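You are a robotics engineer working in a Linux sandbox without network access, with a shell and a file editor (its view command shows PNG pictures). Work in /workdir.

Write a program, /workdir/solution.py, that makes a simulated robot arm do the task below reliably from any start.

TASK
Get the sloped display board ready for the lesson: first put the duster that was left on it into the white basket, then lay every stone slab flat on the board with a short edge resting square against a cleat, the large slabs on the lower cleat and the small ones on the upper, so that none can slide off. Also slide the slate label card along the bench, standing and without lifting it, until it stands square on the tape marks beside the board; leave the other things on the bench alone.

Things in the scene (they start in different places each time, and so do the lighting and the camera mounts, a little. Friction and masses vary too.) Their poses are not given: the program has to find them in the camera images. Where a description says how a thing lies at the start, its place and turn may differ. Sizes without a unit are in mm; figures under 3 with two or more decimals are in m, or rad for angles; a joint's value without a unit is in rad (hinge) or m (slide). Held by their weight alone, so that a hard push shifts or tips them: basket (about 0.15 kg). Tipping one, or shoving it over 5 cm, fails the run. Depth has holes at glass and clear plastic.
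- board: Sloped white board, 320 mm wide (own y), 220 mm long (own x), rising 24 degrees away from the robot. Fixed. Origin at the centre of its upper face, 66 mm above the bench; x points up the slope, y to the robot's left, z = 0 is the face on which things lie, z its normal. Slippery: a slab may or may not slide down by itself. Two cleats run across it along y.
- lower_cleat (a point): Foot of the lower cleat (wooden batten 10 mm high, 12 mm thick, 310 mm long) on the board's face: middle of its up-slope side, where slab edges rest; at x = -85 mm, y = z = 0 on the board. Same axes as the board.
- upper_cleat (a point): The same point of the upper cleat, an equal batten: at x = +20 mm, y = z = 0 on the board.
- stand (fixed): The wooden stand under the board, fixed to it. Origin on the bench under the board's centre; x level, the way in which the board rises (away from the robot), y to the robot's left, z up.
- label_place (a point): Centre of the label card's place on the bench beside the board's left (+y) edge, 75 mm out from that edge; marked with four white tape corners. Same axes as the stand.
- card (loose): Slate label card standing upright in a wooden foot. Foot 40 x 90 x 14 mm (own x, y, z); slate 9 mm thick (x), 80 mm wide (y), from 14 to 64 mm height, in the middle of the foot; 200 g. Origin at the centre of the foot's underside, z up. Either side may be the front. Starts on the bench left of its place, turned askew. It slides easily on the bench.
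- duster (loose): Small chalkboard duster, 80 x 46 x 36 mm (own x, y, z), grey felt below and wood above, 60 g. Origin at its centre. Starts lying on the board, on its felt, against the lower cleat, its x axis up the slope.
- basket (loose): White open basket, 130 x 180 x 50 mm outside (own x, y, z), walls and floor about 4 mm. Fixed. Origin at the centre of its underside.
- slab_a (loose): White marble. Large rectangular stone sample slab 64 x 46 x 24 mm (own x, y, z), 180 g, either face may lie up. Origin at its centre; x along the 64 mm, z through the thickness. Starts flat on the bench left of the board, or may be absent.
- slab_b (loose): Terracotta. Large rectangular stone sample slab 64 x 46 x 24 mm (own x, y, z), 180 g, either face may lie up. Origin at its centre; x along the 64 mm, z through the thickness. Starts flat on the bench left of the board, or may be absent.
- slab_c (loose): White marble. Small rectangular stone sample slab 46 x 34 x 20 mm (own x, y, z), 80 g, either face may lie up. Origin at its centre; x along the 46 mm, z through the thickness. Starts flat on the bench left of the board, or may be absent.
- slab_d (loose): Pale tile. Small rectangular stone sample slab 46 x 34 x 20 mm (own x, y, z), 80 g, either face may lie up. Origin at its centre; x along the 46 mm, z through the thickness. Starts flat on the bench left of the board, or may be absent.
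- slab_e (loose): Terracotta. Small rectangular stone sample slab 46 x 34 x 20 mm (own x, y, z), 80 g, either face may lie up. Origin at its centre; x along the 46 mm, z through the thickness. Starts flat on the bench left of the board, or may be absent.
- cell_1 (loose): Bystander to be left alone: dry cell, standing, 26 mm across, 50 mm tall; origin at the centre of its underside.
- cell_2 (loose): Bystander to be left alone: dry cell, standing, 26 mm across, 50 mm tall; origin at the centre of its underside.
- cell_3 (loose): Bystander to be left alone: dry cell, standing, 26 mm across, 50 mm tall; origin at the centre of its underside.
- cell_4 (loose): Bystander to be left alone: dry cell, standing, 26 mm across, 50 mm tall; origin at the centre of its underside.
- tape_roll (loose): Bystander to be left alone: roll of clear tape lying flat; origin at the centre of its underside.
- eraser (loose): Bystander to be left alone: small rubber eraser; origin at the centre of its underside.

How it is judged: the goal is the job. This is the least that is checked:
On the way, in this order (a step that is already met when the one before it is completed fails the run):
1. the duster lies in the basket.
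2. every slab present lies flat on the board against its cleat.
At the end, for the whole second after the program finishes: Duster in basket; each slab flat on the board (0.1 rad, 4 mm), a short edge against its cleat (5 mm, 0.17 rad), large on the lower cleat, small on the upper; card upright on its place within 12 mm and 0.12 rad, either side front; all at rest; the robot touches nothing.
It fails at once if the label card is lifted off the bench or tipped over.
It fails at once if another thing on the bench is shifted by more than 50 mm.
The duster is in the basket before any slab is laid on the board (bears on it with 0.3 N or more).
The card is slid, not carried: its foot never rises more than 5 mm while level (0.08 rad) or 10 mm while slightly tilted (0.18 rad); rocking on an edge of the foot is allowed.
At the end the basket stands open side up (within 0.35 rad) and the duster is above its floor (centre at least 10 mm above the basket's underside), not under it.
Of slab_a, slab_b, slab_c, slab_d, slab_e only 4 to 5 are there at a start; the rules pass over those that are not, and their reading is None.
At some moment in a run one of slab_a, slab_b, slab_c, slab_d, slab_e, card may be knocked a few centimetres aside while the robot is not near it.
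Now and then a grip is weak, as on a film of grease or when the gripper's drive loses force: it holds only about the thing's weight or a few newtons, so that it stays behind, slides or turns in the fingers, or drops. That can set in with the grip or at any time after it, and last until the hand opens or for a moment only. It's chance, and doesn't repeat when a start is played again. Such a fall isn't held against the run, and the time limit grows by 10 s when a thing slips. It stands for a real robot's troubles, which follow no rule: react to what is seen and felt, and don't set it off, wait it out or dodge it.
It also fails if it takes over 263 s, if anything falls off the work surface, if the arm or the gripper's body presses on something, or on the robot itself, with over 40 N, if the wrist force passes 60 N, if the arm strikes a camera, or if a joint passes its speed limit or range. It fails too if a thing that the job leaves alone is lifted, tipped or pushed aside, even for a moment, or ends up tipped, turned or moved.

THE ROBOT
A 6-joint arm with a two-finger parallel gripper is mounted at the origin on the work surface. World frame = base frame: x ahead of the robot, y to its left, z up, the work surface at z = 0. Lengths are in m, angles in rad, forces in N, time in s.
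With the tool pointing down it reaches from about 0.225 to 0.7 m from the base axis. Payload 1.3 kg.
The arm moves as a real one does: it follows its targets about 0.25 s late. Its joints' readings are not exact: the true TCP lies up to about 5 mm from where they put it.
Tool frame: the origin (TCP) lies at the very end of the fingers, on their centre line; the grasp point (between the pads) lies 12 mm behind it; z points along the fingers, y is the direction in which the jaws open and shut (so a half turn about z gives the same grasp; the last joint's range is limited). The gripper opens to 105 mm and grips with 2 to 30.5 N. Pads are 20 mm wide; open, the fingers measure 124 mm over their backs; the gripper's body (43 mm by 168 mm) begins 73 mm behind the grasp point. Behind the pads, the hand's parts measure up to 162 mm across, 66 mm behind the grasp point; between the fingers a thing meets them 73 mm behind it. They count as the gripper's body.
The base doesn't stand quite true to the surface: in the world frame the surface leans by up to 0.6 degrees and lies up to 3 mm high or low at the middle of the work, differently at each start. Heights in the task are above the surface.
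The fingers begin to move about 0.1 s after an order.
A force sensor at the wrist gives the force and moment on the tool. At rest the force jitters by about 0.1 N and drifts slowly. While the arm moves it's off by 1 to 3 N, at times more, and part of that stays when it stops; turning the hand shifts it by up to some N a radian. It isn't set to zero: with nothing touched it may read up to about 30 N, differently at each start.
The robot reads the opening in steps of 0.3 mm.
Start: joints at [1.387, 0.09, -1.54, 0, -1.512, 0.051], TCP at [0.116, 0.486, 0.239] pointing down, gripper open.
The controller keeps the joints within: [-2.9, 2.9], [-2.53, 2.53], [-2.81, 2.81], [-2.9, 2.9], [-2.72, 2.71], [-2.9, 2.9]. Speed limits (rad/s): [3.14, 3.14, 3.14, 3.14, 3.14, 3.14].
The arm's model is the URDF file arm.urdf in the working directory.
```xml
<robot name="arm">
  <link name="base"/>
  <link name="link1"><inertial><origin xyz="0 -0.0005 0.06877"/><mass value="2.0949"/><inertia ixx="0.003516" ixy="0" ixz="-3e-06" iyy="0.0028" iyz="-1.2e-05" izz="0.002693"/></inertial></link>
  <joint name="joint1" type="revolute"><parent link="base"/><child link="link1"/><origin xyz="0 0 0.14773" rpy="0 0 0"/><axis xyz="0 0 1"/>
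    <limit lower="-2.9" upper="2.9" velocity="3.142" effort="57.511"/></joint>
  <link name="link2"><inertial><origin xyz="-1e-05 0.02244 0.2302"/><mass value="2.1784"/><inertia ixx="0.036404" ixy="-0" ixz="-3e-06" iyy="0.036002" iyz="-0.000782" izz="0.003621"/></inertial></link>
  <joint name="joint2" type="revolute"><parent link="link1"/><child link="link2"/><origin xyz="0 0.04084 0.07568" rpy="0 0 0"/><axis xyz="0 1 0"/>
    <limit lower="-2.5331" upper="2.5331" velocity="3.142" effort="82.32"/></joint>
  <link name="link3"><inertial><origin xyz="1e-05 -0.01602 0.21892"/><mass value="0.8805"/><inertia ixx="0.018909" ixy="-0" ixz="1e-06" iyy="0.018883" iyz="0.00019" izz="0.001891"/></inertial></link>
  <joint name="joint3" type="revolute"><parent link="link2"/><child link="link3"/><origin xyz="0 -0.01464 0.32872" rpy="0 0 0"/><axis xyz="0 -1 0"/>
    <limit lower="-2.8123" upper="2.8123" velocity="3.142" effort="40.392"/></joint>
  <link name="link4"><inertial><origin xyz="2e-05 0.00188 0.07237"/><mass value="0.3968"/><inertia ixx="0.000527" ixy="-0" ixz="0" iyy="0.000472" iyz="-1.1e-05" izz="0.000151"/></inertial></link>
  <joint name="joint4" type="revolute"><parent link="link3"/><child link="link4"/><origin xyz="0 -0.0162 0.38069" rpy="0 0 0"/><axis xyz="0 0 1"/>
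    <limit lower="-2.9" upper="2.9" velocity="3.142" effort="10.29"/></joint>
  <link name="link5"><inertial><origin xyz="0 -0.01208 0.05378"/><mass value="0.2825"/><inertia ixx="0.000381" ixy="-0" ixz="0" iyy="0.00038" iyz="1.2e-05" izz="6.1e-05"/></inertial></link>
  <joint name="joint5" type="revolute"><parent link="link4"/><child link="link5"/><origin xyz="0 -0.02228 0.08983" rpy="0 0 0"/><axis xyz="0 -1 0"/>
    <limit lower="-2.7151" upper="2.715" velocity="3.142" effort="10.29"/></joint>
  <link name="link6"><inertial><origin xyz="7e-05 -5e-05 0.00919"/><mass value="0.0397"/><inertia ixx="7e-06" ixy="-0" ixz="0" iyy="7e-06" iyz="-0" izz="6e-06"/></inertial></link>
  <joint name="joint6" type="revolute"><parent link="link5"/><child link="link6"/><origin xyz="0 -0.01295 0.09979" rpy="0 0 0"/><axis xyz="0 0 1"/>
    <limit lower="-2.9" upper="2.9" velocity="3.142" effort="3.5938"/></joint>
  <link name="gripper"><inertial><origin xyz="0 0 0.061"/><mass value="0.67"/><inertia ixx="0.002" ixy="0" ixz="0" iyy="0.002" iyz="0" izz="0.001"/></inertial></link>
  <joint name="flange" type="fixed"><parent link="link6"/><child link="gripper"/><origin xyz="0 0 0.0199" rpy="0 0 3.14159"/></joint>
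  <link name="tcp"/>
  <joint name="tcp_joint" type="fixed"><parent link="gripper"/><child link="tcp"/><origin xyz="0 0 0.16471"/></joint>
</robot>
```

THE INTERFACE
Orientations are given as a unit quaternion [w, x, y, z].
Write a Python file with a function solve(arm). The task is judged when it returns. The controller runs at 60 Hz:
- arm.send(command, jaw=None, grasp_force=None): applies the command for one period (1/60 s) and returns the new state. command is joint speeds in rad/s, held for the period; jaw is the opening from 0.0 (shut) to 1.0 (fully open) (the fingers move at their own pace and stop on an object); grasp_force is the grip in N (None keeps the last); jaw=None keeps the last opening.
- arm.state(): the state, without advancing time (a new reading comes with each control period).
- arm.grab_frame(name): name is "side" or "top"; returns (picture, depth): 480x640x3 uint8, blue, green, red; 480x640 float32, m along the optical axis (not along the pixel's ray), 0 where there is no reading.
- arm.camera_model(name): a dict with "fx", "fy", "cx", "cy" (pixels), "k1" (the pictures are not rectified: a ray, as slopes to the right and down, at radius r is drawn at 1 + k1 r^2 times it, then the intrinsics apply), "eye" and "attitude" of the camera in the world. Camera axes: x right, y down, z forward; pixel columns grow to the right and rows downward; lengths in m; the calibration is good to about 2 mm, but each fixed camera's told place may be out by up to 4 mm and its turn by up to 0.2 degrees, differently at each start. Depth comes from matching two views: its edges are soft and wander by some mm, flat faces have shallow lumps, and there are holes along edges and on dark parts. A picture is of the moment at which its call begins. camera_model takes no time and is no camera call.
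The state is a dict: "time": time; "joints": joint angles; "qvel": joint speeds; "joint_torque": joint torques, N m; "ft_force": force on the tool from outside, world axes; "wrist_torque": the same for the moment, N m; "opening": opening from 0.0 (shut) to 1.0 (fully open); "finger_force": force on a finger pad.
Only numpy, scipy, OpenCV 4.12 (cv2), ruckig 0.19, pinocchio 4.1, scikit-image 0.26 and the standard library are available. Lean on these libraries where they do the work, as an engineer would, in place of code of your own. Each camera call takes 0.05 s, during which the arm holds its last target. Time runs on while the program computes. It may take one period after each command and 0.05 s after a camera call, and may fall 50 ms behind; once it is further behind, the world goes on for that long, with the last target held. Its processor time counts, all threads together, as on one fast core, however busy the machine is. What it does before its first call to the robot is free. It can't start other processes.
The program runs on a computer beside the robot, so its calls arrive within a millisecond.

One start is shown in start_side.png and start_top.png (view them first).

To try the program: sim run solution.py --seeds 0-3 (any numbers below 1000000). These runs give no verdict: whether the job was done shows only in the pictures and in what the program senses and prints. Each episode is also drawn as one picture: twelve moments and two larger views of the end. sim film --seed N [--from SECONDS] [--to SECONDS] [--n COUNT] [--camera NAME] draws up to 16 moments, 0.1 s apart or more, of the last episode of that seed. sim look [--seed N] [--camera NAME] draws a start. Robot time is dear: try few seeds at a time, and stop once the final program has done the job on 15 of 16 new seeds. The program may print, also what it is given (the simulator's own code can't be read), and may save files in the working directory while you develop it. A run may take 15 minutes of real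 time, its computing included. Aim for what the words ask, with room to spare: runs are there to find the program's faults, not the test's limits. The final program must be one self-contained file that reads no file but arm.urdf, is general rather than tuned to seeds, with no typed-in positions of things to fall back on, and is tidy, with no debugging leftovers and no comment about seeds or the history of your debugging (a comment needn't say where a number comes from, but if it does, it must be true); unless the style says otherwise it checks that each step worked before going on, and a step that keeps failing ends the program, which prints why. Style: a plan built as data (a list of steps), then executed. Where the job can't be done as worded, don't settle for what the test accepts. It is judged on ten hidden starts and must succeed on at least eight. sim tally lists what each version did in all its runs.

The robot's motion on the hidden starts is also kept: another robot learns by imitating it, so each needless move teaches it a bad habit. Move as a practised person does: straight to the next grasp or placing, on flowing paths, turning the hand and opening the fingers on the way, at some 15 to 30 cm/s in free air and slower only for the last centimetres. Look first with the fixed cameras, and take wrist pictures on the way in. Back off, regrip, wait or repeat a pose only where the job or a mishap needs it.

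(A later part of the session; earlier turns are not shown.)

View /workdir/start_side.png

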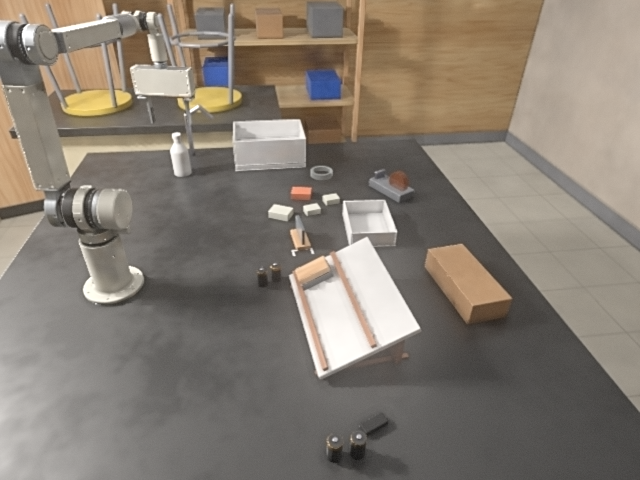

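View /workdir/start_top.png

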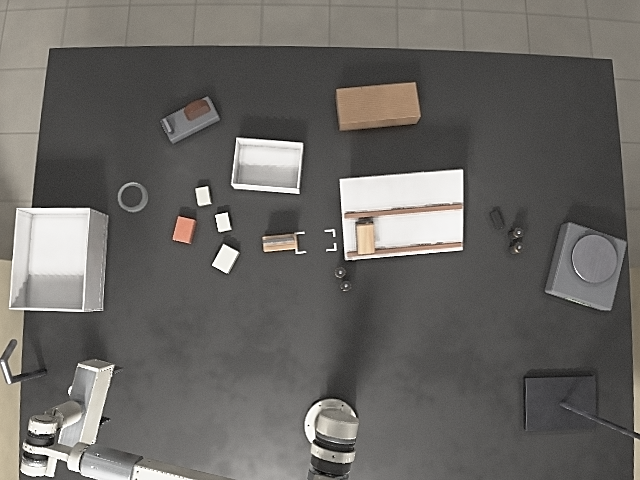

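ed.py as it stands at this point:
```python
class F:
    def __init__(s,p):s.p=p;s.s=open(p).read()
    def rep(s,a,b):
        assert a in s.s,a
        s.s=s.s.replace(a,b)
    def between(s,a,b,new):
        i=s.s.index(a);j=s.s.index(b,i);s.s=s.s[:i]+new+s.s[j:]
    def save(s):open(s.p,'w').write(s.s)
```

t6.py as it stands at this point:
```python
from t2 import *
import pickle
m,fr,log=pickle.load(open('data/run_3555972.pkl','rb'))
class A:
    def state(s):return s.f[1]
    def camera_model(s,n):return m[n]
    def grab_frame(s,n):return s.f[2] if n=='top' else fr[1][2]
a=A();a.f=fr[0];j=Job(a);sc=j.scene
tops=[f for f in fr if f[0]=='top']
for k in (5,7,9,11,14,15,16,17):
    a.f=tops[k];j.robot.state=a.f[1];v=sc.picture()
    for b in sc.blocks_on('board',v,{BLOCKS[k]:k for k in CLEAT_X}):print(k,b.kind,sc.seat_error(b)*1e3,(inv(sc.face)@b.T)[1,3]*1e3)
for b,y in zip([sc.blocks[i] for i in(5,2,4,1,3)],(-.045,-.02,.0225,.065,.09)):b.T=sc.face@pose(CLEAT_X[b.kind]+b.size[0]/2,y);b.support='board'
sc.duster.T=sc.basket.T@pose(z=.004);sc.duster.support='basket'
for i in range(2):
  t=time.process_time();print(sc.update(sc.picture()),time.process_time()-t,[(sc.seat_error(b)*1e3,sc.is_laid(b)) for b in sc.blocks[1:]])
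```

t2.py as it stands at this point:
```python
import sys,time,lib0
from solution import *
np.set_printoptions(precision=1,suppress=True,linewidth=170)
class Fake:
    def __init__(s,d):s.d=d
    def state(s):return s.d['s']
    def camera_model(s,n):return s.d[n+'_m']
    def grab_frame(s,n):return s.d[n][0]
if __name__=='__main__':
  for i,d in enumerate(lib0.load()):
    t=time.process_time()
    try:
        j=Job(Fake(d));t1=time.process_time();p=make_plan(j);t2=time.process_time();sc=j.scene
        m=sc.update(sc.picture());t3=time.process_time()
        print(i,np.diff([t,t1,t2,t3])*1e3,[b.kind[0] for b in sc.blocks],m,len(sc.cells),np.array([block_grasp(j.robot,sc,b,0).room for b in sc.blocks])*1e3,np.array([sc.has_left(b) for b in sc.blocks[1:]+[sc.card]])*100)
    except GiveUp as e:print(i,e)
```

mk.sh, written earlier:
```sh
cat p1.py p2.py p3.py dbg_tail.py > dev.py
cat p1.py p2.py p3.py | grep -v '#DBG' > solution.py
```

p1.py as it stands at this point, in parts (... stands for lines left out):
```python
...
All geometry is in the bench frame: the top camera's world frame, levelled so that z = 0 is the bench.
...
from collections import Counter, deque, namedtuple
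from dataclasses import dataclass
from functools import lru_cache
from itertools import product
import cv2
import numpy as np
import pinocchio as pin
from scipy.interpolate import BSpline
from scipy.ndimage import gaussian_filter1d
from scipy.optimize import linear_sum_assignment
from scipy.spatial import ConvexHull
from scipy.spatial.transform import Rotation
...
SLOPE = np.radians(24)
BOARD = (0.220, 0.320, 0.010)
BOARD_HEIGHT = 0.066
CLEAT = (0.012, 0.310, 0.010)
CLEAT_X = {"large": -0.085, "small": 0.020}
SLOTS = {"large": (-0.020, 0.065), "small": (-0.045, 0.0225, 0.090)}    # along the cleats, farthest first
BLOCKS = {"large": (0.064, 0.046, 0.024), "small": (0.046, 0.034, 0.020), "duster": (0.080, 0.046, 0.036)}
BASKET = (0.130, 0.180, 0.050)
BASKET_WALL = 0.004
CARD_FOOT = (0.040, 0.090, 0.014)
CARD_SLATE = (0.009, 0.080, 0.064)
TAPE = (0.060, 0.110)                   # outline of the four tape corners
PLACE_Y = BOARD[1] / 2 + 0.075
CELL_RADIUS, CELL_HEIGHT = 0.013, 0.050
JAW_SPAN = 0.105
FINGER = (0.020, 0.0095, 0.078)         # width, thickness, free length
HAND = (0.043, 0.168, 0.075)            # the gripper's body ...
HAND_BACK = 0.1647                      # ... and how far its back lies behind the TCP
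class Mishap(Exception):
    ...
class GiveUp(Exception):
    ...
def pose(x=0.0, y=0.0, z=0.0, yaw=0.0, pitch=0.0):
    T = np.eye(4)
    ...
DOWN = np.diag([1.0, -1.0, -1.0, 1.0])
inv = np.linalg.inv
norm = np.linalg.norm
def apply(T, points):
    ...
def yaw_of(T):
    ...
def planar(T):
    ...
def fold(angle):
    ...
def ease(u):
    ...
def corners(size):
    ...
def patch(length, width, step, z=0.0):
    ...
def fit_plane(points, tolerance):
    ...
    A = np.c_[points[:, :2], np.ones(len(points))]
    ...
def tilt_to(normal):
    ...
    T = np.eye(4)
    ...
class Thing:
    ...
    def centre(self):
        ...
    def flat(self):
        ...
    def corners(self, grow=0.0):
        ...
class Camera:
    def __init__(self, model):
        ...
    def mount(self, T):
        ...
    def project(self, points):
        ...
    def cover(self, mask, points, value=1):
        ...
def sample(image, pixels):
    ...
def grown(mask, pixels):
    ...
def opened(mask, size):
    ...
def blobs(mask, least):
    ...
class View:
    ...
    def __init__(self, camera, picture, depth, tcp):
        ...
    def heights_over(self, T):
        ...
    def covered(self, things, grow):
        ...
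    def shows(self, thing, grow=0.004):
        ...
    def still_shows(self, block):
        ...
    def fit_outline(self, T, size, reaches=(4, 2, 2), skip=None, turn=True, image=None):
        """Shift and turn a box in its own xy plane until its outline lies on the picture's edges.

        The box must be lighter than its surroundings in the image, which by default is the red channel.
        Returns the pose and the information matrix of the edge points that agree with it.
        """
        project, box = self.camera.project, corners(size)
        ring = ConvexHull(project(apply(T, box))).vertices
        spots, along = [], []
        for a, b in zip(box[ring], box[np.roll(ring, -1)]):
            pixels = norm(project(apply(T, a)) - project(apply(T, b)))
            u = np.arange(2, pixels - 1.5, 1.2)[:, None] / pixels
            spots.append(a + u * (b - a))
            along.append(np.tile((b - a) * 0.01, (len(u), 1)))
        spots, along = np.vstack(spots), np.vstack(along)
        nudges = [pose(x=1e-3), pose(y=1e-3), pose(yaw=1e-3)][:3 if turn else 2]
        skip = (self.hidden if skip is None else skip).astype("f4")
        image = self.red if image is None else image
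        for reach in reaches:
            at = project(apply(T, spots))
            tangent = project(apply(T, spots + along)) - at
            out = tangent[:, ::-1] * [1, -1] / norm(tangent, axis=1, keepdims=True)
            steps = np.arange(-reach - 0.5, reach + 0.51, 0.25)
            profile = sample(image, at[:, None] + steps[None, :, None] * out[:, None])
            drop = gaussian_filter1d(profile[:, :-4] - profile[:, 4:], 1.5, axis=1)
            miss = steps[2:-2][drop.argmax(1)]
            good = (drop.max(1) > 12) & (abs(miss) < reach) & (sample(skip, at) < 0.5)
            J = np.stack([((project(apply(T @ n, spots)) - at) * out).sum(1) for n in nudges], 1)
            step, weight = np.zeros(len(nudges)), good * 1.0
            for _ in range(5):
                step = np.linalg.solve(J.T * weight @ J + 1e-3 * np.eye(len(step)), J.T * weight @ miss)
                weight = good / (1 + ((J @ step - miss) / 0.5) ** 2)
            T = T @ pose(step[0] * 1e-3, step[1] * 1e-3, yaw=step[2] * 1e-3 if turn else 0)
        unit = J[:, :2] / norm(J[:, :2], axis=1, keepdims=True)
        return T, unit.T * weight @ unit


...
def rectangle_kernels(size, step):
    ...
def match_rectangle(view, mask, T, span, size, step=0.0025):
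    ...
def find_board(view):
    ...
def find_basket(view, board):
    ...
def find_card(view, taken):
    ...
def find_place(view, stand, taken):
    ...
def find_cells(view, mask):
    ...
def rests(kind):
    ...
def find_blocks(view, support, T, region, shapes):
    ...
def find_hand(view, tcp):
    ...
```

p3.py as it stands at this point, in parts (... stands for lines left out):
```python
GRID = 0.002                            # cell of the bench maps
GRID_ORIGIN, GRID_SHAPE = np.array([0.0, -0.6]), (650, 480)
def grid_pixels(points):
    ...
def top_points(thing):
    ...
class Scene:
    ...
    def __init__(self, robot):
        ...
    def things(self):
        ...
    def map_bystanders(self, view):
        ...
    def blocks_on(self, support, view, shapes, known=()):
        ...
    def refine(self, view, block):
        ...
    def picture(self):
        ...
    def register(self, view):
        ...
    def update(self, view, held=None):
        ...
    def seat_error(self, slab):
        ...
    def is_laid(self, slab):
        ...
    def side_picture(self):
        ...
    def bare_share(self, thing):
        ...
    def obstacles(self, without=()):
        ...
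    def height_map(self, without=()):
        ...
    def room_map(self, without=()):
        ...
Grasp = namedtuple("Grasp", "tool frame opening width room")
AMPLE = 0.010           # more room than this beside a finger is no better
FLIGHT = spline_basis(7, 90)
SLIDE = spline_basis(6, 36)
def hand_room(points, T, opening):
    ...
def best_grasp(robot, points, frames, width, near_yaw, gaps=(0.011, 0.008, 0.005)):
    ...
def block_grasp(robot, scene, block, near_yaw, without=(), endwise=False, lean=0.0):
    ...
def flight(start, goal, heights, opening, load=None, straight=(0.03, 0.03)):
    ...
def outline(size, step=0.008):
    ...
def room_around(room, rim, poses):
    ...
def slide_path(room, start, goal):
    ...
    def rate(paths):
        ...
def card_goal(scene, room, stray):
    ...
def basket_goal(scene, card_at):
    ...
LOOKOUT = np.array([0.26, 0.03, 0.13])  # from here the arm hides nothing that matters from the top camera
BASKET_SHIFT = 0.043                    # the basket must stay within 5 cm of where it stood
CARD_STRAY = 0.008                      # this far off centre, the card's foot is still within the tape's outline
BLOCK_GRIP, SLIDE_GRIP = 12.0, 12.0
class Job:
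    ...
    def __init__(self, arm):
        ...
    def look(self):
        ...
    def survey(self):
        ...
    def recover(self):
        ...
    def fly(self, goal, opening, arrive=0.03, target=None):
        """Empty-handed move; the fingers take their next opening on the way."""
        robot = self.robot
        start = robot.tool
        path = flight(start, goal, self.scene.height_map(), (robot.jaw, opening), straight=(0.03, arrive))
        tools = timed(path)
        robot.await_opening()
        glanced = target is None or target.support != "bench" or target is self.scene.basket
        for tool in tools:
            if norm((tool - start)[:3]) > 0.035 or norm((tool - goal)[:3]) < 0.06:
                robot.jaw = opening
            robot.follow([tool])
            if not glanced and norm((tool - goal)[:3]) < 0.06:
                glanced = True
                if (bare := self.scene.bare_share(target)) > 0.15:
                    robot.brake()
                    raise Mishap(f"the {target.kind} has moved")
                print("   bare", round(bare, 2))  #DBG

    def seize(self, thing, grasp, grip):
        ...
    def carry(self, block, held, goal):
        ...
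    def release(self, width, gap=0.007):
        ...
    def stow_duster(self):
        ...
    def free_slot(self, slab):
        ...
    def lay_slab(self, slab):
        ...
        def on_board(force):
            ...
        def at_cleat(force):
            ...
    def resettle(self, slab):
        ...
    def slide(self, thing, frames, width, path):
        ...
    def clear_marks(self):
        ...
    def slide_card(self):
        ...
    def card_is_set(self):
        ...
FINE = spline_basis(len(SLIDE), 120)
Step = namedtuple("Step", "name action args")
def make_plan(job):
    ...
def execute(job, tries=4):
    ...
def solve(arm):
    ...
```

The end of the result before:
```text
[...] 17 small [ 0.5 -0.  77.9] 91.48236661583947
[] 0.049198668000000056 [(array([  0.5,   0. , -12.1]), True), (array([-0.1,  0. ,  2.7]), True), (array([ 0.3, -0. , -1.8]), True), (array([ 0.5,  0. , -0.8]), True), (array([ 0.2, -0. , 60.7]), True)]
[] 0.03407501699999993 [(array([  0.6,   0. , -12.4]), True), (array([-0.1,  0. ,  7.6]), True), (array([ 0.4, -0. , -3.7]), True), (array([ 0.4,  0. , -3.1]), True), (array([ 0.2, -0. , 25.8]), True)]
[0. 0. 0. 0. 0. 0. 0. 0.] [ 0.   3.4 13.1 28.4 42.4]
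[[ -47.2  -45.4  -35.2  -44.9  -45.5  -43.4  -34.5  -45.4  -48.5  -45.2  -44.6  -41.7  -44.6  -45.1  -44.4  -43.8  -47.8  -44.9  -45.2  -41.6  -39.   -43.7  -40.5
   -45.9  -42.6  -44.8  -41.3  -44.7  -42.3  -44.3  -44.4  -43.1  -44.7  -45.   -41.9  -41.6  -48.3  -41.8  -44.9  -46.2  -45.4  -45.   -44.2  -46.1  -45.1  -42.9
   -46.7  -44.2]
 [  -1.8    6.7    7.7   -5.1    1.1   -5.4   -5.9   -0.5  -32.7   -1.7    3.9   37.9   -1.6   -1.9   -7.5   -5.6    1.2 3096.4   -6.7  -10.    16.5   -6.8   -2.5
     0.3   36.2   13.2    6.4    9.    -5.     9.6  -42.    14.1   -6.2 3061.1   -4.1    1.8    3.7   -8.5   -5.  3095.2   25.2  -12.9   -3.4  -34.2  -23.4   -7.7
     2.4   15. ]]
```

```bash
cd /workdir; python3 - <<'E'
from ed import F
f=F('p1.py')
f.rep("pose(yaw=1e-3)]","pose(yaw=0.02)]");f.rep("yaw=step[2] * 1e-3","yaw=step[2] * 0.02")
f.rep("+ 1e-3 * np.eye(len(step))","+ 0.02 * np.eye(len(step))")
f.save()
f=F('p3.py');f.rep("bare_share(target)) > 0.15","bare_share(target)) > 0.06");f.rep('''                print("   bare", round(bare, 2))  #DBG''','''                if bare: print("   bare", round(bare, 2))  #DBG''');f.save()
E
sh mk.sh; export OMP_NUM_THREADS=1 OPENBLAS_NUM_THREADS=1;  python3 t6.py | cut -c1-60; rm data/run_35*; sim run dev.py --seeds 0,2,4,5 | grep -v "on board .* False"
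```

```text
5 small [ 0.2 -0.   6.9] -42.49007268645122
7 large [-0.  -0.   9.3] -20.17880843048231
7 small [ 0.2 -0.   7.8] -42.52449336249309
9 large [-0.  -0.  -1.3] -20.225350998675175
9 small [  0.3   0.  -45.1] 21.946419120503712
9 small [  0.1   0.  -24. ] -42.345684737451485
11 large [  0.6   0.  -11.1] 66.08587795165307
11 large [ 0.1 -0.  57.7] -21.750253018078258
11 small [  0.3  -0.  -62.8] 22.12581503919414
11 small [ 0.1 -0.  14.2] -42.39156234242763
14 large [   96.8     0.  -1550.3] 8.260673722163602
14 large [  0.6  -0.  -16.6] 66.2142523051277
14 large [ 0.   0.  10.2] -20.398898389765275
14 small [ 0.4 -0.  -8. ] 91.69042388561746
15 large [   96.8    -0.  -1539.1] 9.540178238922891
15 large [  0.6   0.  -22.4] 66.16042418042726
15 large [  0.3  -0.  -59. ] -18.391479875009665
15 small [ 0.4 -0.  -7.8] 91.70093742750424
16 large [   96.9    -0.  -1531.5] 9.616745127821902
16 large [  0.6   0.  -17.4] 66.20834937719269
16 large [-0. -0. 22.] -20.72580711140215
16 small [ 0.4 -0.  -5.4] 91.62341116011794
17 large [   96.9     0.  -1535.3] 9.232275081839326
17 large [  0.6  -0.  -18.9] 66.23074497817954
17 large [-0.  -0.   8.3] -20.45299494502978
17 small [ 0.4 -0.  -6. ] 91.60343995419524
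[] 0.04710163600000006 [(array([  0.6,  -0. , -25.8]), True)
[] 0.03144660399999988 [(array([  0.6,  -0. , -22.4]), True)
seed 0: ran (78.06 s, 1.39 s of it while the program computed)
  peaks (forces smoothed over 0.04 s; joint_speed as a share of its limit): {'wrist_N': 11.3, 'joint_speed': 0.48}
  printed:
       card -157.5580465729567 72.85132964862505 286.45544918262965 0.0
       0.0 s  put the duster into the basket
       seize duster t=4.6 room 10.0 held [ 0.5 -0.  13.4] 44.38363792118788 12.00569027230621
       7.0 s  lay small slab 4
       seize small t=9.4 room 10.0 held [-0.2  0.   8.8] 33.88063963449457 11.999579966068268
       lay True True t 12.27 12.60 13.17 [7.  0.  2.8] [-0.3  0.   2.8]
      13.2 s  lay large slab 1
       seize large t=17.1 room 10.0 held [-0.7 -0.   7.1] 46.07766990291262 11.94415882229805
      17.7 s  mishap: it slipped out of the fingers
       card -157.58677715072022 72.94528087331794 285.75881997698315 0.0
      20.2 s  lay small slab 4
       seize small t=23.5 room 10.0 held [-0.  -0.   6.6] 33.88063963449457 11.99293076992035
       lay True False t 24.28 24.38 25.40 [ 7.  -0.  10.3] [-12.   -0.   10.3]
      25.4 s  lay large slab 1
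       on board small True [-96.1  -0.  198.1]
       seize large t=29.3 room 10.0 held [-0.4 -0.   7.3] 46.07766990291262 11.976779848337173
       lay True True t 32.02 32.41 32.98 [7.  0.  1.7] [-0.3  0.   1.7]
      33.0 s  lay small slab 5
       seize small t=36.6 room 10.0 held [ 0.7 -0.   6.6] 33.88063963449457 11.956698596477509
       lay True True t 39.92 40.26 40.91 [7.  0.  2.8] [-2.2  0.   2.8]
      40.9 s  lay small slab 3
       seize small t=45.2 room 10.0 held [-0.6 -0.   7.2] 33.88063963449457 11.978375762701035
      45.7 s  mishap: it slipped out of the fingers
       card -157.46489375706068 72.86381794741206 282.82786277323765 0.0
      48.1 s  lay small slab 4
       seize small t=51.1 room 10.0 held [-0.1  0.   6.5] 34.219446030839514 11.862859278917313
       lay True True t 52.23 52.34 52.58 [ 7.  -0.   9.2] [ 7.  -0.   9.2]
      52.6 s  lay small slab 3
       seize small t=56.6 room 10.0 held [-0.8 -0.   7.2] 33.88063963449457 11.999440491199493
       lay True True t 59.84 60.17 60.77 [7.  0.  2.8] [-1.1  0.   2.8]
      60.8 s  lay large slab 2
       seize large t=64.7 room 10.0 held [-0.2 -0.   7.6] 45.738863506567675 11.993616968393326
       lay True True t 68.17 68.47 68.99 [7.  0.  3.5] [0.8 0.  3.5]
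      69.0 s  make room on the tape marks
      69.0 s  slide the card onto the marks
       seize card t=71.9 room 10.0 held [-0.5  0.  23.4] 8.80896630496859 11.988039761781693
         [-2.8  1.5  7.5] 24.9 0.0
         [-1.3  0.2  3.9] 25.0 -0.3
         [-3.   2.5  5.5] 25.2 -0.5
         [-3.1  0.4  3.1] 25.3 -0.7
         [-2.5  1.1  4.6] 25.4 -0.8
      73.6 s  look the work over
       card 0.3828542429170634 2.9006741207546898 7.491844256058311 0.0
    done
    data/run_3439182.pkl
seed 2: ran (44.63 s, 1.03 s of it while the program computed)
  peaks (forces smoothed over 0.04 s; joint_speed as a share of its limit): {'wrist_N': 11.82, 'joint_speed': 0.49}
  printed:
       card 2.116832542431779 134.08044171053493 -557.2228625092483 0.0
       0.0 s  put the duster into the basket
       seize duster t=4.4 room 10.0 held [ 0.3 -0.  16.8] 44.04483152484295 11.940268278121948
       6.9 s  lay small slab 2
       seize small t=9.5 room 10.0 held [-0.6  0.   6.7] 33.88063963449457 11.999870091676712
       lay True True t 12.36 12.76 13.41 [7.  0.  1.3] [-2.2  0.   1.3]
      13.4 s  lay large slab 1
       seize large t=17.2 room 10.0 held [-0.5 -0.   7.8] 45.738863506567675 12.000821381807327
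       lay True True t 20.26 20.68 21.26 [7. 0. 1.] [-0.7  0.   1. ]
      21.3 s  lay small slab 3
       seize small t=25.1 room 10.0 held [0.1 0.  5.9] 33.88063963449457 11.996925473213196
       lay True True t 28.15 28.57 29.22 [ 7. -0.  1.] [-2.2 -0.   1. ]
      29.2 s  lay small slab 4
       seize small t=33.2 room 10.0 held [0.2 0.  7.2] 33.88063963449457 11.933122426271439
       lay True True t 36.20 36.27 36.92 [ 6.9  0.4 12.5] [-2.2  0.4 12.5]
      36.9 s  make room on the tape marks
      36.9 s  slide the card onto the marks
       seize card t=39.6 room 10.0 held [-0.3 -0.  21.9] 8.80896630496859 11.996339410543442
         [-0.7  4.   6.6] 23.4 0.2
         [-1.3  3.2  8.2] 23.4 -0.2
         [0.4 3.3 6. ] 23.4 -0.5
         [0.8 3.1 6.1] 23.4 -0.8
         [0.6 3.3 5.5] 23.4 -1.0
      41.0 s  look the work over
       card 2.160864502948334 1.7090607033828373 12.821076387464103 0.0
    done
    data/run_3591239.pkl
seed 4: ran (47.03 s, 0.98 s of it while the program computed)
  peaks (forces smoothed over 0.04 s; joint_speed as a share of its limit): {'wrist_N': 15.6, 'joint_speed': 0.48}
  printed:
       card -158.12213679569774 76.41639420753518 90.96227867866658 0.0
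       0.0 s  put the duster into the basket
       seize duster t=4.2 room 10.0 held [ 0.7 -0.  16.2] 44.04483152484295 11.996940225362778
       6.6 s  lay small slab 5
       seize small t=8.9 room 10.0 held [0.4 0.  7.3] 33.88063963449457 11.999813318252563
       lay True True t 11.07 11.44 11.99 [7.  0.  2.1] [0.  0.  2.1]
      12.0 s  lay large slab 2
       seize large t=15.1 room 10.0 held [-0.1  0.   6.6] 45.738863506567675 12.001553177833557
       lay True True t 17.31 17.62 18.23 [7.  0.  3.2] [-1.1  0.   3.2]
      18.2 s  lay large slab 1
       seize large t=21.5 room 10.0 held [0.1 0.  6.6] 45.738863506567675 12.000977843999863
       lay True True t 23.82 24.12 24.82 [ 7.  -0.   3.5] [-3.3 -0.   3.5]
      24.8 s  lay small slab 3
       seize small t=27.8 room 10.0 held [-0.4 -0.   7.5] 33.88063963449457 11.995790898799896
       lay False True t 30.27 30.93 31.43 [ 7.  0. -6.] [ 1.1  0.  -6. ]
      31.4 s  lay small slab 4
       seize small t=34.9 room 10.0 held [0.3 0.  7.3] 33.88063963449457 12.000816464424133
       lay True True t 37.51 37.89 38.49 [ 7.  -0.   1.7] [-1.1 -0.   1.7]
      38.5 s  make room on the tape marks
      38.5 s  slide the card onto the marks
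       seize card t=41.4 room 10.0 held [-0.3  0.  23.1] 8.80896630496859 11.972089558839798
         [-4.7  2.4  6.6] 24.7 0.1
         [-3.3  1.8  6.9] 24.7 -0.3
         [-2.4  0.8  4.9] 24.8 -0.5
         [-3.   1.7  4.3] 24.9 -0.8
         [-1.8  0.9  5.8] 25.0 -0.9
         [-2.9  0.9  4.8] 25.0 -1.0
      43.1 s  look the work over
       card -1.5235406950840913 2.672795161314606 11.336867008786111 0.0
    done
    data/run_3441359.pkl
seed 5: ran (45.71 s, 1.29 s of it while the program computed)
  peaks (forces smoothed over 0.04 s; joint_speed as a share of its limit): {'wrist_N': 21.79, 'joint_speed': 0.59}
  printed:
       card 37.33442117490265 39.867017227383975 -1417.6318783960476 0.0
       0.0 s  put the duster into the basket
       seize duster t=4.3 room 10.0 held [ 0.9 -0.  16.1] 44.04483152484295 12.302028117796908
       6.9 s  lay small slab 5
       seize small t=9.6 room 10.0 held [0.3 0.  7. ] 33.88063963449457 11.999934017658234
       lay True True t 11.78 12.16 12.71 [7.  0.  1.7] [0.  0.  1.7]
      12.7 s  lay small slab 3
       seize small t=15.8 room 10.0 held [0.2 0.  6. ] 33.88063963449457 11.999664008617401
       lay True True t 18.09 18.44 19.07 [7.  0.  2.5] [-1.8  0.   2.5]
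      19.1 s  lay large slab 1
       seize large t=22.0 room 10.0 held [-0.7 -0.   8. ] 45.738863506567675 11.984488517045975
       lay True True t 24.39 24.74 25.21 [7.  0.  2.4] [1.9 0.  2.4]
      25.2 s  lay large slab 2
       seize large t=28.6 room 10.0 held [-0.  -0.   6.8] 45.738863506567675 11.997655928134918
       lay True True t 31.08 31.47 31.97 [7.  0.  1.7] [1.1 0.  1.7]
      32.0 s  lay small slab 4
       seize small t=35.0 room 10.0 held [ 0.2 -0.   7. ] 33.88063963449457 11.983576565980911
       lay True True t 37.42 37.82 38.35 [7.  0.  1.3] [0.4 0.  1.3]
      38.4 s  make room on the tape marks
      38.4 s  slide the card onto the marks
       seize card t=40.6 room 10.0 held [-0.1 -0.  22.2] 8.80896630496859 11.998192369937897
         [ 0.5 -0.4  8.6] 23.8 0.1
         [-0.2  3.2  7.4] 23.8 -0.3
         [-0.6  2.6  6.9] 23.7 -0.6
         [-2.   1.9  4.9] 23.7 -0.8
      41.9 s  look the work over
       card 1.1882558742157268 2.195267891008296 13.824435464944607 0.0
    done
    data/run_3553176.pkl
seed 0 drawn, picture: /workdir/pics/film_59_0.png
seed 2 drawn, picture: /workdir/pics/film_59_2.png
seed 4 drawn, picture: /workdir/pics/film_59_4.png
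seed 5 drawn, picture: /workdir/pics/film_59_5.png
4 run
```

```bash
cd /workdir; cat > rp.py <<'E'
from t2 import *
import pickle
def load(n):
    m,fr,log=pickle.load(open(f'data/run_{n}.pkl','rb'))
    fr=[(a,s,(cv2.imdecode(i,1),(cv2.imdecode(d,-1)/5000).astype('f4'))) for a,s,i,d in fr]
    return m,fr,log
def trace(n,t0,t1,k=3):
    m,fr,log=pickle.load(open(f'data/run_{n}.pkl','rb'))
    r=Robot(Fake({'s':log[0][1]}));n=np.array([-np.sin(SLOPE),0,np.cos(SLOPE)]);u=np.array([np.cos(SLOPE),0,np.sin(SLOPE)])
    L=[l for l in log if t0<l[1]['time']<t1]
    for a,s in L[::k]:
        f=s['ft_force']-L[0][1]['ft_force'];p=r.forward(s['joints'])[:3,3]-r.forward(L[-1][1]['joints'])[:3,3]
        print('%.2f  p %6.1f %6.1f %6.1f f %5.1f %5.1f  %.1f %.1f'%(s['time'],p@u*1e3,p[1]*1e3,p@n*1e3,f@u,f@n,s['opening']*105,s['finger_force']))
    print()
E
python3 - <<'E'
from rp import *
trace(3439182,23.4,25.4);trace(3439182,51,52.6);trace(3591239,35.5,37);trace(3441359,29.8,31.5);trace(3439182,17,17.8)
m,fr,log=load(3439182);tops=[f for f in fr if f[0]=='top'];print([round(f[1]['time'],1) for f in tops])
ims=[cv2.resize(f[2][0][130:260,330:500],None,fx=3,fy=3,interpolation=cv2.INTER_CUBIC) for f in tops if any(abs(f[1]['time']-t)<.4 for t in(17,20.1,29.2,45.1,48,78))]
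cv2.imwrite('pics/a.png',np.vstack([np.hstack(ims[:3]),np.hstack(ims[-3:])]))
E
```

View /workdir/pics/a.png

```text
23.42  p   20.4   -5.8   -9.3 f   0.0   0.0  34.9 0.0
23.47  p   20.4   -5.8   -9.3 f  -1.0   1.1  33.9 12.0
23.52  p   20.5   -5.8   -9.3 f  -1.2   1.6  33.9 12.0
23.57  p   20.5   -5.8   -9.3 f   0.5   0.1  33.9 12.0
23.62  p   20.4   -5.4   -8.0 f  -0.4  -0.4  33.9 12.0
23.67  p   20.9   -5.1   -7.2 f  -0.7  -0.2  33.9 12.0
23.72  p   20.5   -4.9   -7.4 f  -0.9  -0.5  33.9 12.0
23.77  p   20.5   -4.6   -6.7 f   1.1  -1.4  33.9 12.0
23.82  p   20.6   -3.8   -3.7 f   2.1  -2.4  33.9 12.0
23.87  p   20.7   -2.6    1.4 f  -0.2  -1.0  33.9 12.0
23.92  p   20.8   -1.9    7.5 f  -0.2  -1.5  33.9 12.0
23.97  p   21.3   -1.9   13.4 f   0.3  -0.6  33.9 12.0
24.02  p   21.6   -1.8   17.2 f  -0.7   0.2  33.9 12.0
24.07  p   20.9   -1.4   17.4 f  -1.0  -0.4  33.9 12.0
24.12  p   20.7   -1.8   16.2 f  -0.1  -0.2  33.9 12.0
24.17  p   20.3   -2.4   13.4 f  -0.2   0.1  33.9 12.0
24.22  p   18.6   -2.7    8.8 f   0.5  -0.0  33.9 12.0
24.27  p   16.7   -3.0    4.0 f   0.2  -0.9  33.9 12.0
24.32  p   15.7   -3.2    0.1 f  -0.4   2.9  33.9 12.0
24.37  p   16.4   -3.5   -1.7 f  -1.4   3.5  33.9 12.0
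24.42  p   17.3   -3.8   -2.8 f  -0.6   3.6  33.9 12.0
24.47  p   17.5   -3.9   -3.0 f  -0.4   2.3  33.9 12.0
24.52  p   17.5   -3.9   -2.8 f  -0.7   0.4  33.9 12.0
24.57  p   17.2   -3.5   -2.7 f   0.1  -0.4  33.9 12.0
24.62  p   16.0   -2.8   -2.7 f   0.1  -0.7  33.9 12.0
24.67  p   14.7   -2.0   -2.6 f  -0.9  -0.5  33.9 12.0
24.72  p   13.7   -1.4   -2.4 f  -1.2  -0.7  33.9 12.0
24.77  p   12.9   -0.8   -2.0 f  -0.9  -0.8  33.9 12.0
24.82  p   12.2   -0.3   -1.7 f  -0.8  -0.9  33.9 12.0
24.87  p   11.3   -0.0   -1.3 f  -0.5  -0.9  33.9 12.0
24.92  p   10.4    0.0   -0.9 f  -0.3  -0.9  33.9 12.0
24.97  p    9.3   -0.1   -0.7 f  -0.7  -0.5  33.9 12.0
25.02  p    8.1   -0.2   -0.5 f  -0.5  -0.7  33.9 12.0
25.07  p    7.0   -0.2   -0.3 f  -0.0  -1.0  33.9 12.0
25.12  p    5.8   -0.3   -0.2 f  -0.6  -0.9  33.9 12.0
25.17  p    4.6   -0.3   -0.1 f  -0.4  -0.8  33.9 12.0
25.22  p    3.5   -0.3   -0.1 f   0.1  -0.5  33.9 12.0
25.27  p    2.4   -0.2   -0.0 f  -0.3  -0.9  33.9 12.0
25.32  p    1.3   -0.1   -0.0 f  -0.5  -0.6  33.9 12.0
25.37  p    0.2   -0.0   -0.0 f  -0.6  -0.5  33.9 12.0

51.01  p -109.4  -48.2   -3.9 f   0.0   0.0  34.9 0.2
51.06  p -109.4  -48.2   -3.9 f  -0.8   1.2  34.2 11.9
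51.11  p -109.4  -48.2   -3.9 f  -1.0   1.8  34.2 11.9
51.16  p -109.4  -48.2   -3.9 f  -0.9   1.7  34.2 11.9
51.21  p -109.3  -48.2   -3.9 f  -0.6   1.5  34.2 11.9
51.26  p -109.3  -48.2   -3.9 f  -0.6   1.4  34.2 11.9
51.31  p -109.5  -47.9   -3.9 f   0.7  -1.0  34.2 11.9
51.36  p -109.6  -47.0   -1.8 f   0.5  -2.2  34.2 11.9
51.41  p -109.2  -46.0    3.0 f  -0.6  -1.7  34.2 11.9
51.46  p -107.7  -45.3    9.7 f  -0.5  -1.7  34.2 11.9
51.51  p -105.1  -44.2   16.1 f  -0.9  -1.6  34.2 11.9
51.56  p -100.5  -41.5   20.8 f  -1.3  -1.6  34.2 11.9
51.61  p  -92.5  -38.1   24.8 f  -2.1  -2.6  34.2 11.9
51.66  p  -80.4  -34.2   29.4 f  -2.6  -1.9  34.2 11.9
51.71  p  -66.9  -29.7   32.7 f   0.4   0.6  34.2 11.9
51.76  p  -53.5  -24.7   34.1 f  -0.9  -0.3  34.2 11.9
51.81  p  -40.8  -19.3   34.0 f   1.0  -0.8  34.2 11.9
51.86  p  -29.3  -14.2   32.6 f  -0.2  -0.3  34.2 11.9
51.91  p  -19.6   -9.7   30.4 f  -0.6  -1.0  34.2 11.9
51.96  p  -11.7   -6.0   27.6 f  -1.3  -1.6  34.2 11.9
52.01  p   -5.5   -3.1   24.1 f   1.3  -0.7  34.2 11.9
52.06  p   -1.7   -1.2   20.0 f   0.4  -0.6  34.2 11.9
52.11  p   -0.1   -0.1   15.3 f   0.2  -1.1  34.2 11.9
52.16  p    0.3    0.1   10.5 f   0.1  -1.3  34.2 11.9
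52.21  p    0.2    0.1    6.3 f  -0.3  -1.1  34.2 11.9
52.26  p    0.0   -0.1    2.9 f  -0.2  -0.1  34.2 11.9
52.31  p    0.7   -0.2    1.0 f  -0.5   2.6  33.9 12.0
52.36  p    1.3   -0.6   -0.1 f  -1.0   2.9  33.9 12.0
52.41  p    1.6   -0.8   -0.9 f   1.4  -1.5  33.9 12.0
52.46  p    1.6   -0.8   -0.8 f   0.4  -0.3  33.9 12.0
52.51  p    1.6   -0.7   -0.6 f   2.1  -1.6  33.9 12.0
52.56  p    1.1   -0.5    0.0 f   1.1  -0.1  33.9 12.0

35.52  p    5.1  131.2   14.5 f   0.0   0.0  33.2 12.0
35.57  p    4.9  117.4   15.0 f  -0.8  -0.8  33.2 12.0
35.62  p    5.3  103.7   15.5 f   0.5  -1.7  33.2 12.0
35.67  p    5.9   89.8   15.8 f   0.6  -0.5  33.2 12.0
35.72  p    6.6   76.0   15.8 f   1.4  -1.8  33.2 12.0
35.77  p    7.2   62.3   15.5 f   0.8  -1.3  33.2 12.0
35.82  p    7.7   49.3   15.0 f   2.2  -0.3  33.2 12.0
35.87  p    8.1   37.7   14.2 f   1.9  -0.3  33.2 12.0
35.92  p    8.4   27.8   13.1 f   1.4  -0.9  33.2 12.0
35.97  p    8.7   19.5   11.6 f   0.3  -0.8  33.2 12.0
36.02  p    8.9   12.9    9.7 f   1.8  -0.0  33.2 12.0
36.07  p    9.2    7.8    7.3 f  -0.1   0.1  33.2 12.0
36.12  p    9.2    4.5    4.3 f   0.7  -0.9  33.2 12.0
36.17  p    9.2    2.5    1.1 f   0.6   0.1  33.2 12.0
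36.22  p    9.3    1.2   -1.7 f   0.5   3.7  33.2 12.0
36.27  p   10.0    0.2   -3.6 f  -0.8   5.5  33.5 12.0
36.32  p   10.2   -0.3   -5.1 f   0.4   4.6  33.5 12.0
36.37  p   10.1   -0.4   -4.5 f   2.2   1.2  33.5 12.0
36.42  p    9.5   -0.4   -3.6 f   1.0  -1.0  33.5 12.0
36.47  p    9.0   -0.6   -2.8 f   1.2  -0.8  33.5 12.0
36.52  p    7.9   -0.7   -2.4 f   1.0  -0.9  33.5 12.0
36.57  p    6.4   -0.5   -2.2 f   1.4  -0.5  33.5 12.0
36.62  p    4.9   -0.3   -2.0 f   1.0  -0.7  33.5 12.0
36.67  p    3.4   -0.1   -1.8 f   1.7  -0.4  33.5 12.0
36.72  p    2.1    0.1   -1.7 f   1.2  -1.0  33.5 12.0
36.77  p    1.0    0.2   -1.5 f   1.1  -0.6  33.5 12.0
36.82  p    0.5    0.2   -1.1 f   3.0  -1.2  33.5 12.0
36.87  p    0.3    0.1   -0.6 f   3.9  -1.9  33.5 12.0
36.92  p    0.1    0.0   -0.2 f   4.8  -1.4  33.5 12.0

29.81  p   -2.4   69.9   33.5 f   0.0   0.0  33.9 12.0
29.86  p   -0.6   56.2   33.2 f  -0.4   2.0  33.9 12.0
29.91  p    1.1   43.7   32.7 f  -1.0   1.4  33.9 12.0
29.96  p    2.7   32.9   32.3 f  -0.7   0.8  33.9 12.0
30.01  p    4.6   23.7   32.3 f  -1.6   2.9  33.9 12.0
30.06  p    6.2   16.3   31.6 f  -0.9   1.2  33.9 12.0
30.11  p    6.7   10.6   29.4 f  -2.2   1.5  33.9 12.0
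30.16  p    6.3    6.6   25.9 f  -1.9   1.5  33.9 12.0
30.21  p    5.5    4.1   21.9 f  -1.2   0.0  33.9 12.0
30.26  p    4.5    2.8   18.0 f  -1.6   0.2  33.9 12.0
30.31  p    3.7    2.1   14.7 f  -2.2   0.4  33.9 12.0
30.36  p    3.2    1.7   12.2 f  -2.1  -0.1  33.9 12.0
30.41  p    3.4    1.3   10.7 f  -2.0  -0.2  33.9 12.0
30.46  p    3.9    1.1    9.7 f  -1.3   0.4  33.9 12.0
30.51  p    4.5    0.8    8.8 f  -1.4   1.0  33.9 12.0
30.56  p    4.9    0.6    7.9 f  -1.6   0.7  33.9 12.0
30.61  p    5.2    0.4    7.0 f  -1.7   3.1  33.9 12.0
30.66  p    5.7    0.3    6.3 f  -1.9   2.7  33.9 12.0
30.71  p    6.2    0.2    5.4 f  -1.6   3.2  33.9 12.0
30.76  p    6.4    0.1    4.4 f  -1.4   3.3  33.9 12.0
30.81  p    6.5   -0.1    3.3 f  -1.1   3.8  33.9 12.0
30.86  p    6.4   -0.2    2.2 f  -1.1   3.3  33.9 12.0
30.91  p    6.1   -0.3    1.2 f  -1.4   2.7  33.9 12.0
30.96  p    5.9   -0.4    0.6 f  -1.2   2.6  33.9 12.0
31.01  p    5.8   -0.5    0.4 f  -1.5   2.8  33.9 12.0
31.06  p    5.8   -0.5    0.4 f  -2.0   2.8  33.9 12.0
31.11  p    5.9   -0.5    0.3 f  -1.8   2.8  33.9 12.0
31.16  p    5.6   -0.4   -0.1 f  -0.0   3.3  33.9 12.0
31.21  p    4.0   -0.3   -0.9 f  -0.9   3.1  33.9 12.0
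31.26  p    2.6   -0.2   -1.1 f  -0.6   5.6  33.9 12.0
31.31  p    1.0   -0.1   -1.1 f  -1.0   3.8  33.9 12.0
31.36  p    0.0   -0.0   -1.0 f   1.8   0.1  33.9 12.0
31.41  p    0.0    0.0   -0.5 f   3.7  -0.3  33.9 12.0

17.02  p   -7.8   59.0  -29.3 f   0.0   0.0  57.3 0.0
17.07  p   -7.8   59.0  -29.4 f   0.6  -0.3  47.1 0.2
17.12  p   -7.9   59.2  -29.3 f   0.5   0.6  46.1 11.9
17.17  p   -7.9   59.2  -29.3 f   0.3   0.6  46.1 11.9
17.22  p   -7.9   59.2  -29.3 f   0.7   1.3  46.1 11.9
17.27  p   -8.0   59.2  -29.4 f   0.6   0.9  45.7 10.8
17.32  p   -8.1   59.2  -29.4 f   0.9   0.4  46.1 9.0
17.37  p   -8.4   59.0  -29.3 f   0.5  -0.2  46.1 8.8
17.42  p   -9.6   57.9  -28.5 f  -1.5  -2.5  46.1 8.7
17.47  p   -9.9   56.9  -25.7 f  -0.7  -2.2  45.7 8.7
17.52  p   -8.7   54.1  -20.9 f  -0.9  -2.6  45.7 8.7
17.57  p   -6.8   47.7  -15.7 f  -1.7  -2.3  45.4 8.5
17.62  p   -4.3   38.4  -10.9 f   0.5  -0.7  23.4 0.0
17.67  p   -2.5   26.5   -6.9 f  -1.1   0.3  8.1 0.0
17.72  p   -1.2   13.7   -3.5 f  -2.3   1.0  2.7 0.0
17.77  p   -0.3    2.9   -0.7 f  -1.0  -0.2  1.0 0.0

[0.1, 4.5, 7.1, 9.3, 13.2, 17.0, 20.3, 23.4, 25.5, 29.2, 33.0, 36.5, 41.0, 45.1, 48.1, 50.9, 52.6, 56.5, 60.8, 64.6, 69.1, 71.8, 76.0]
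```

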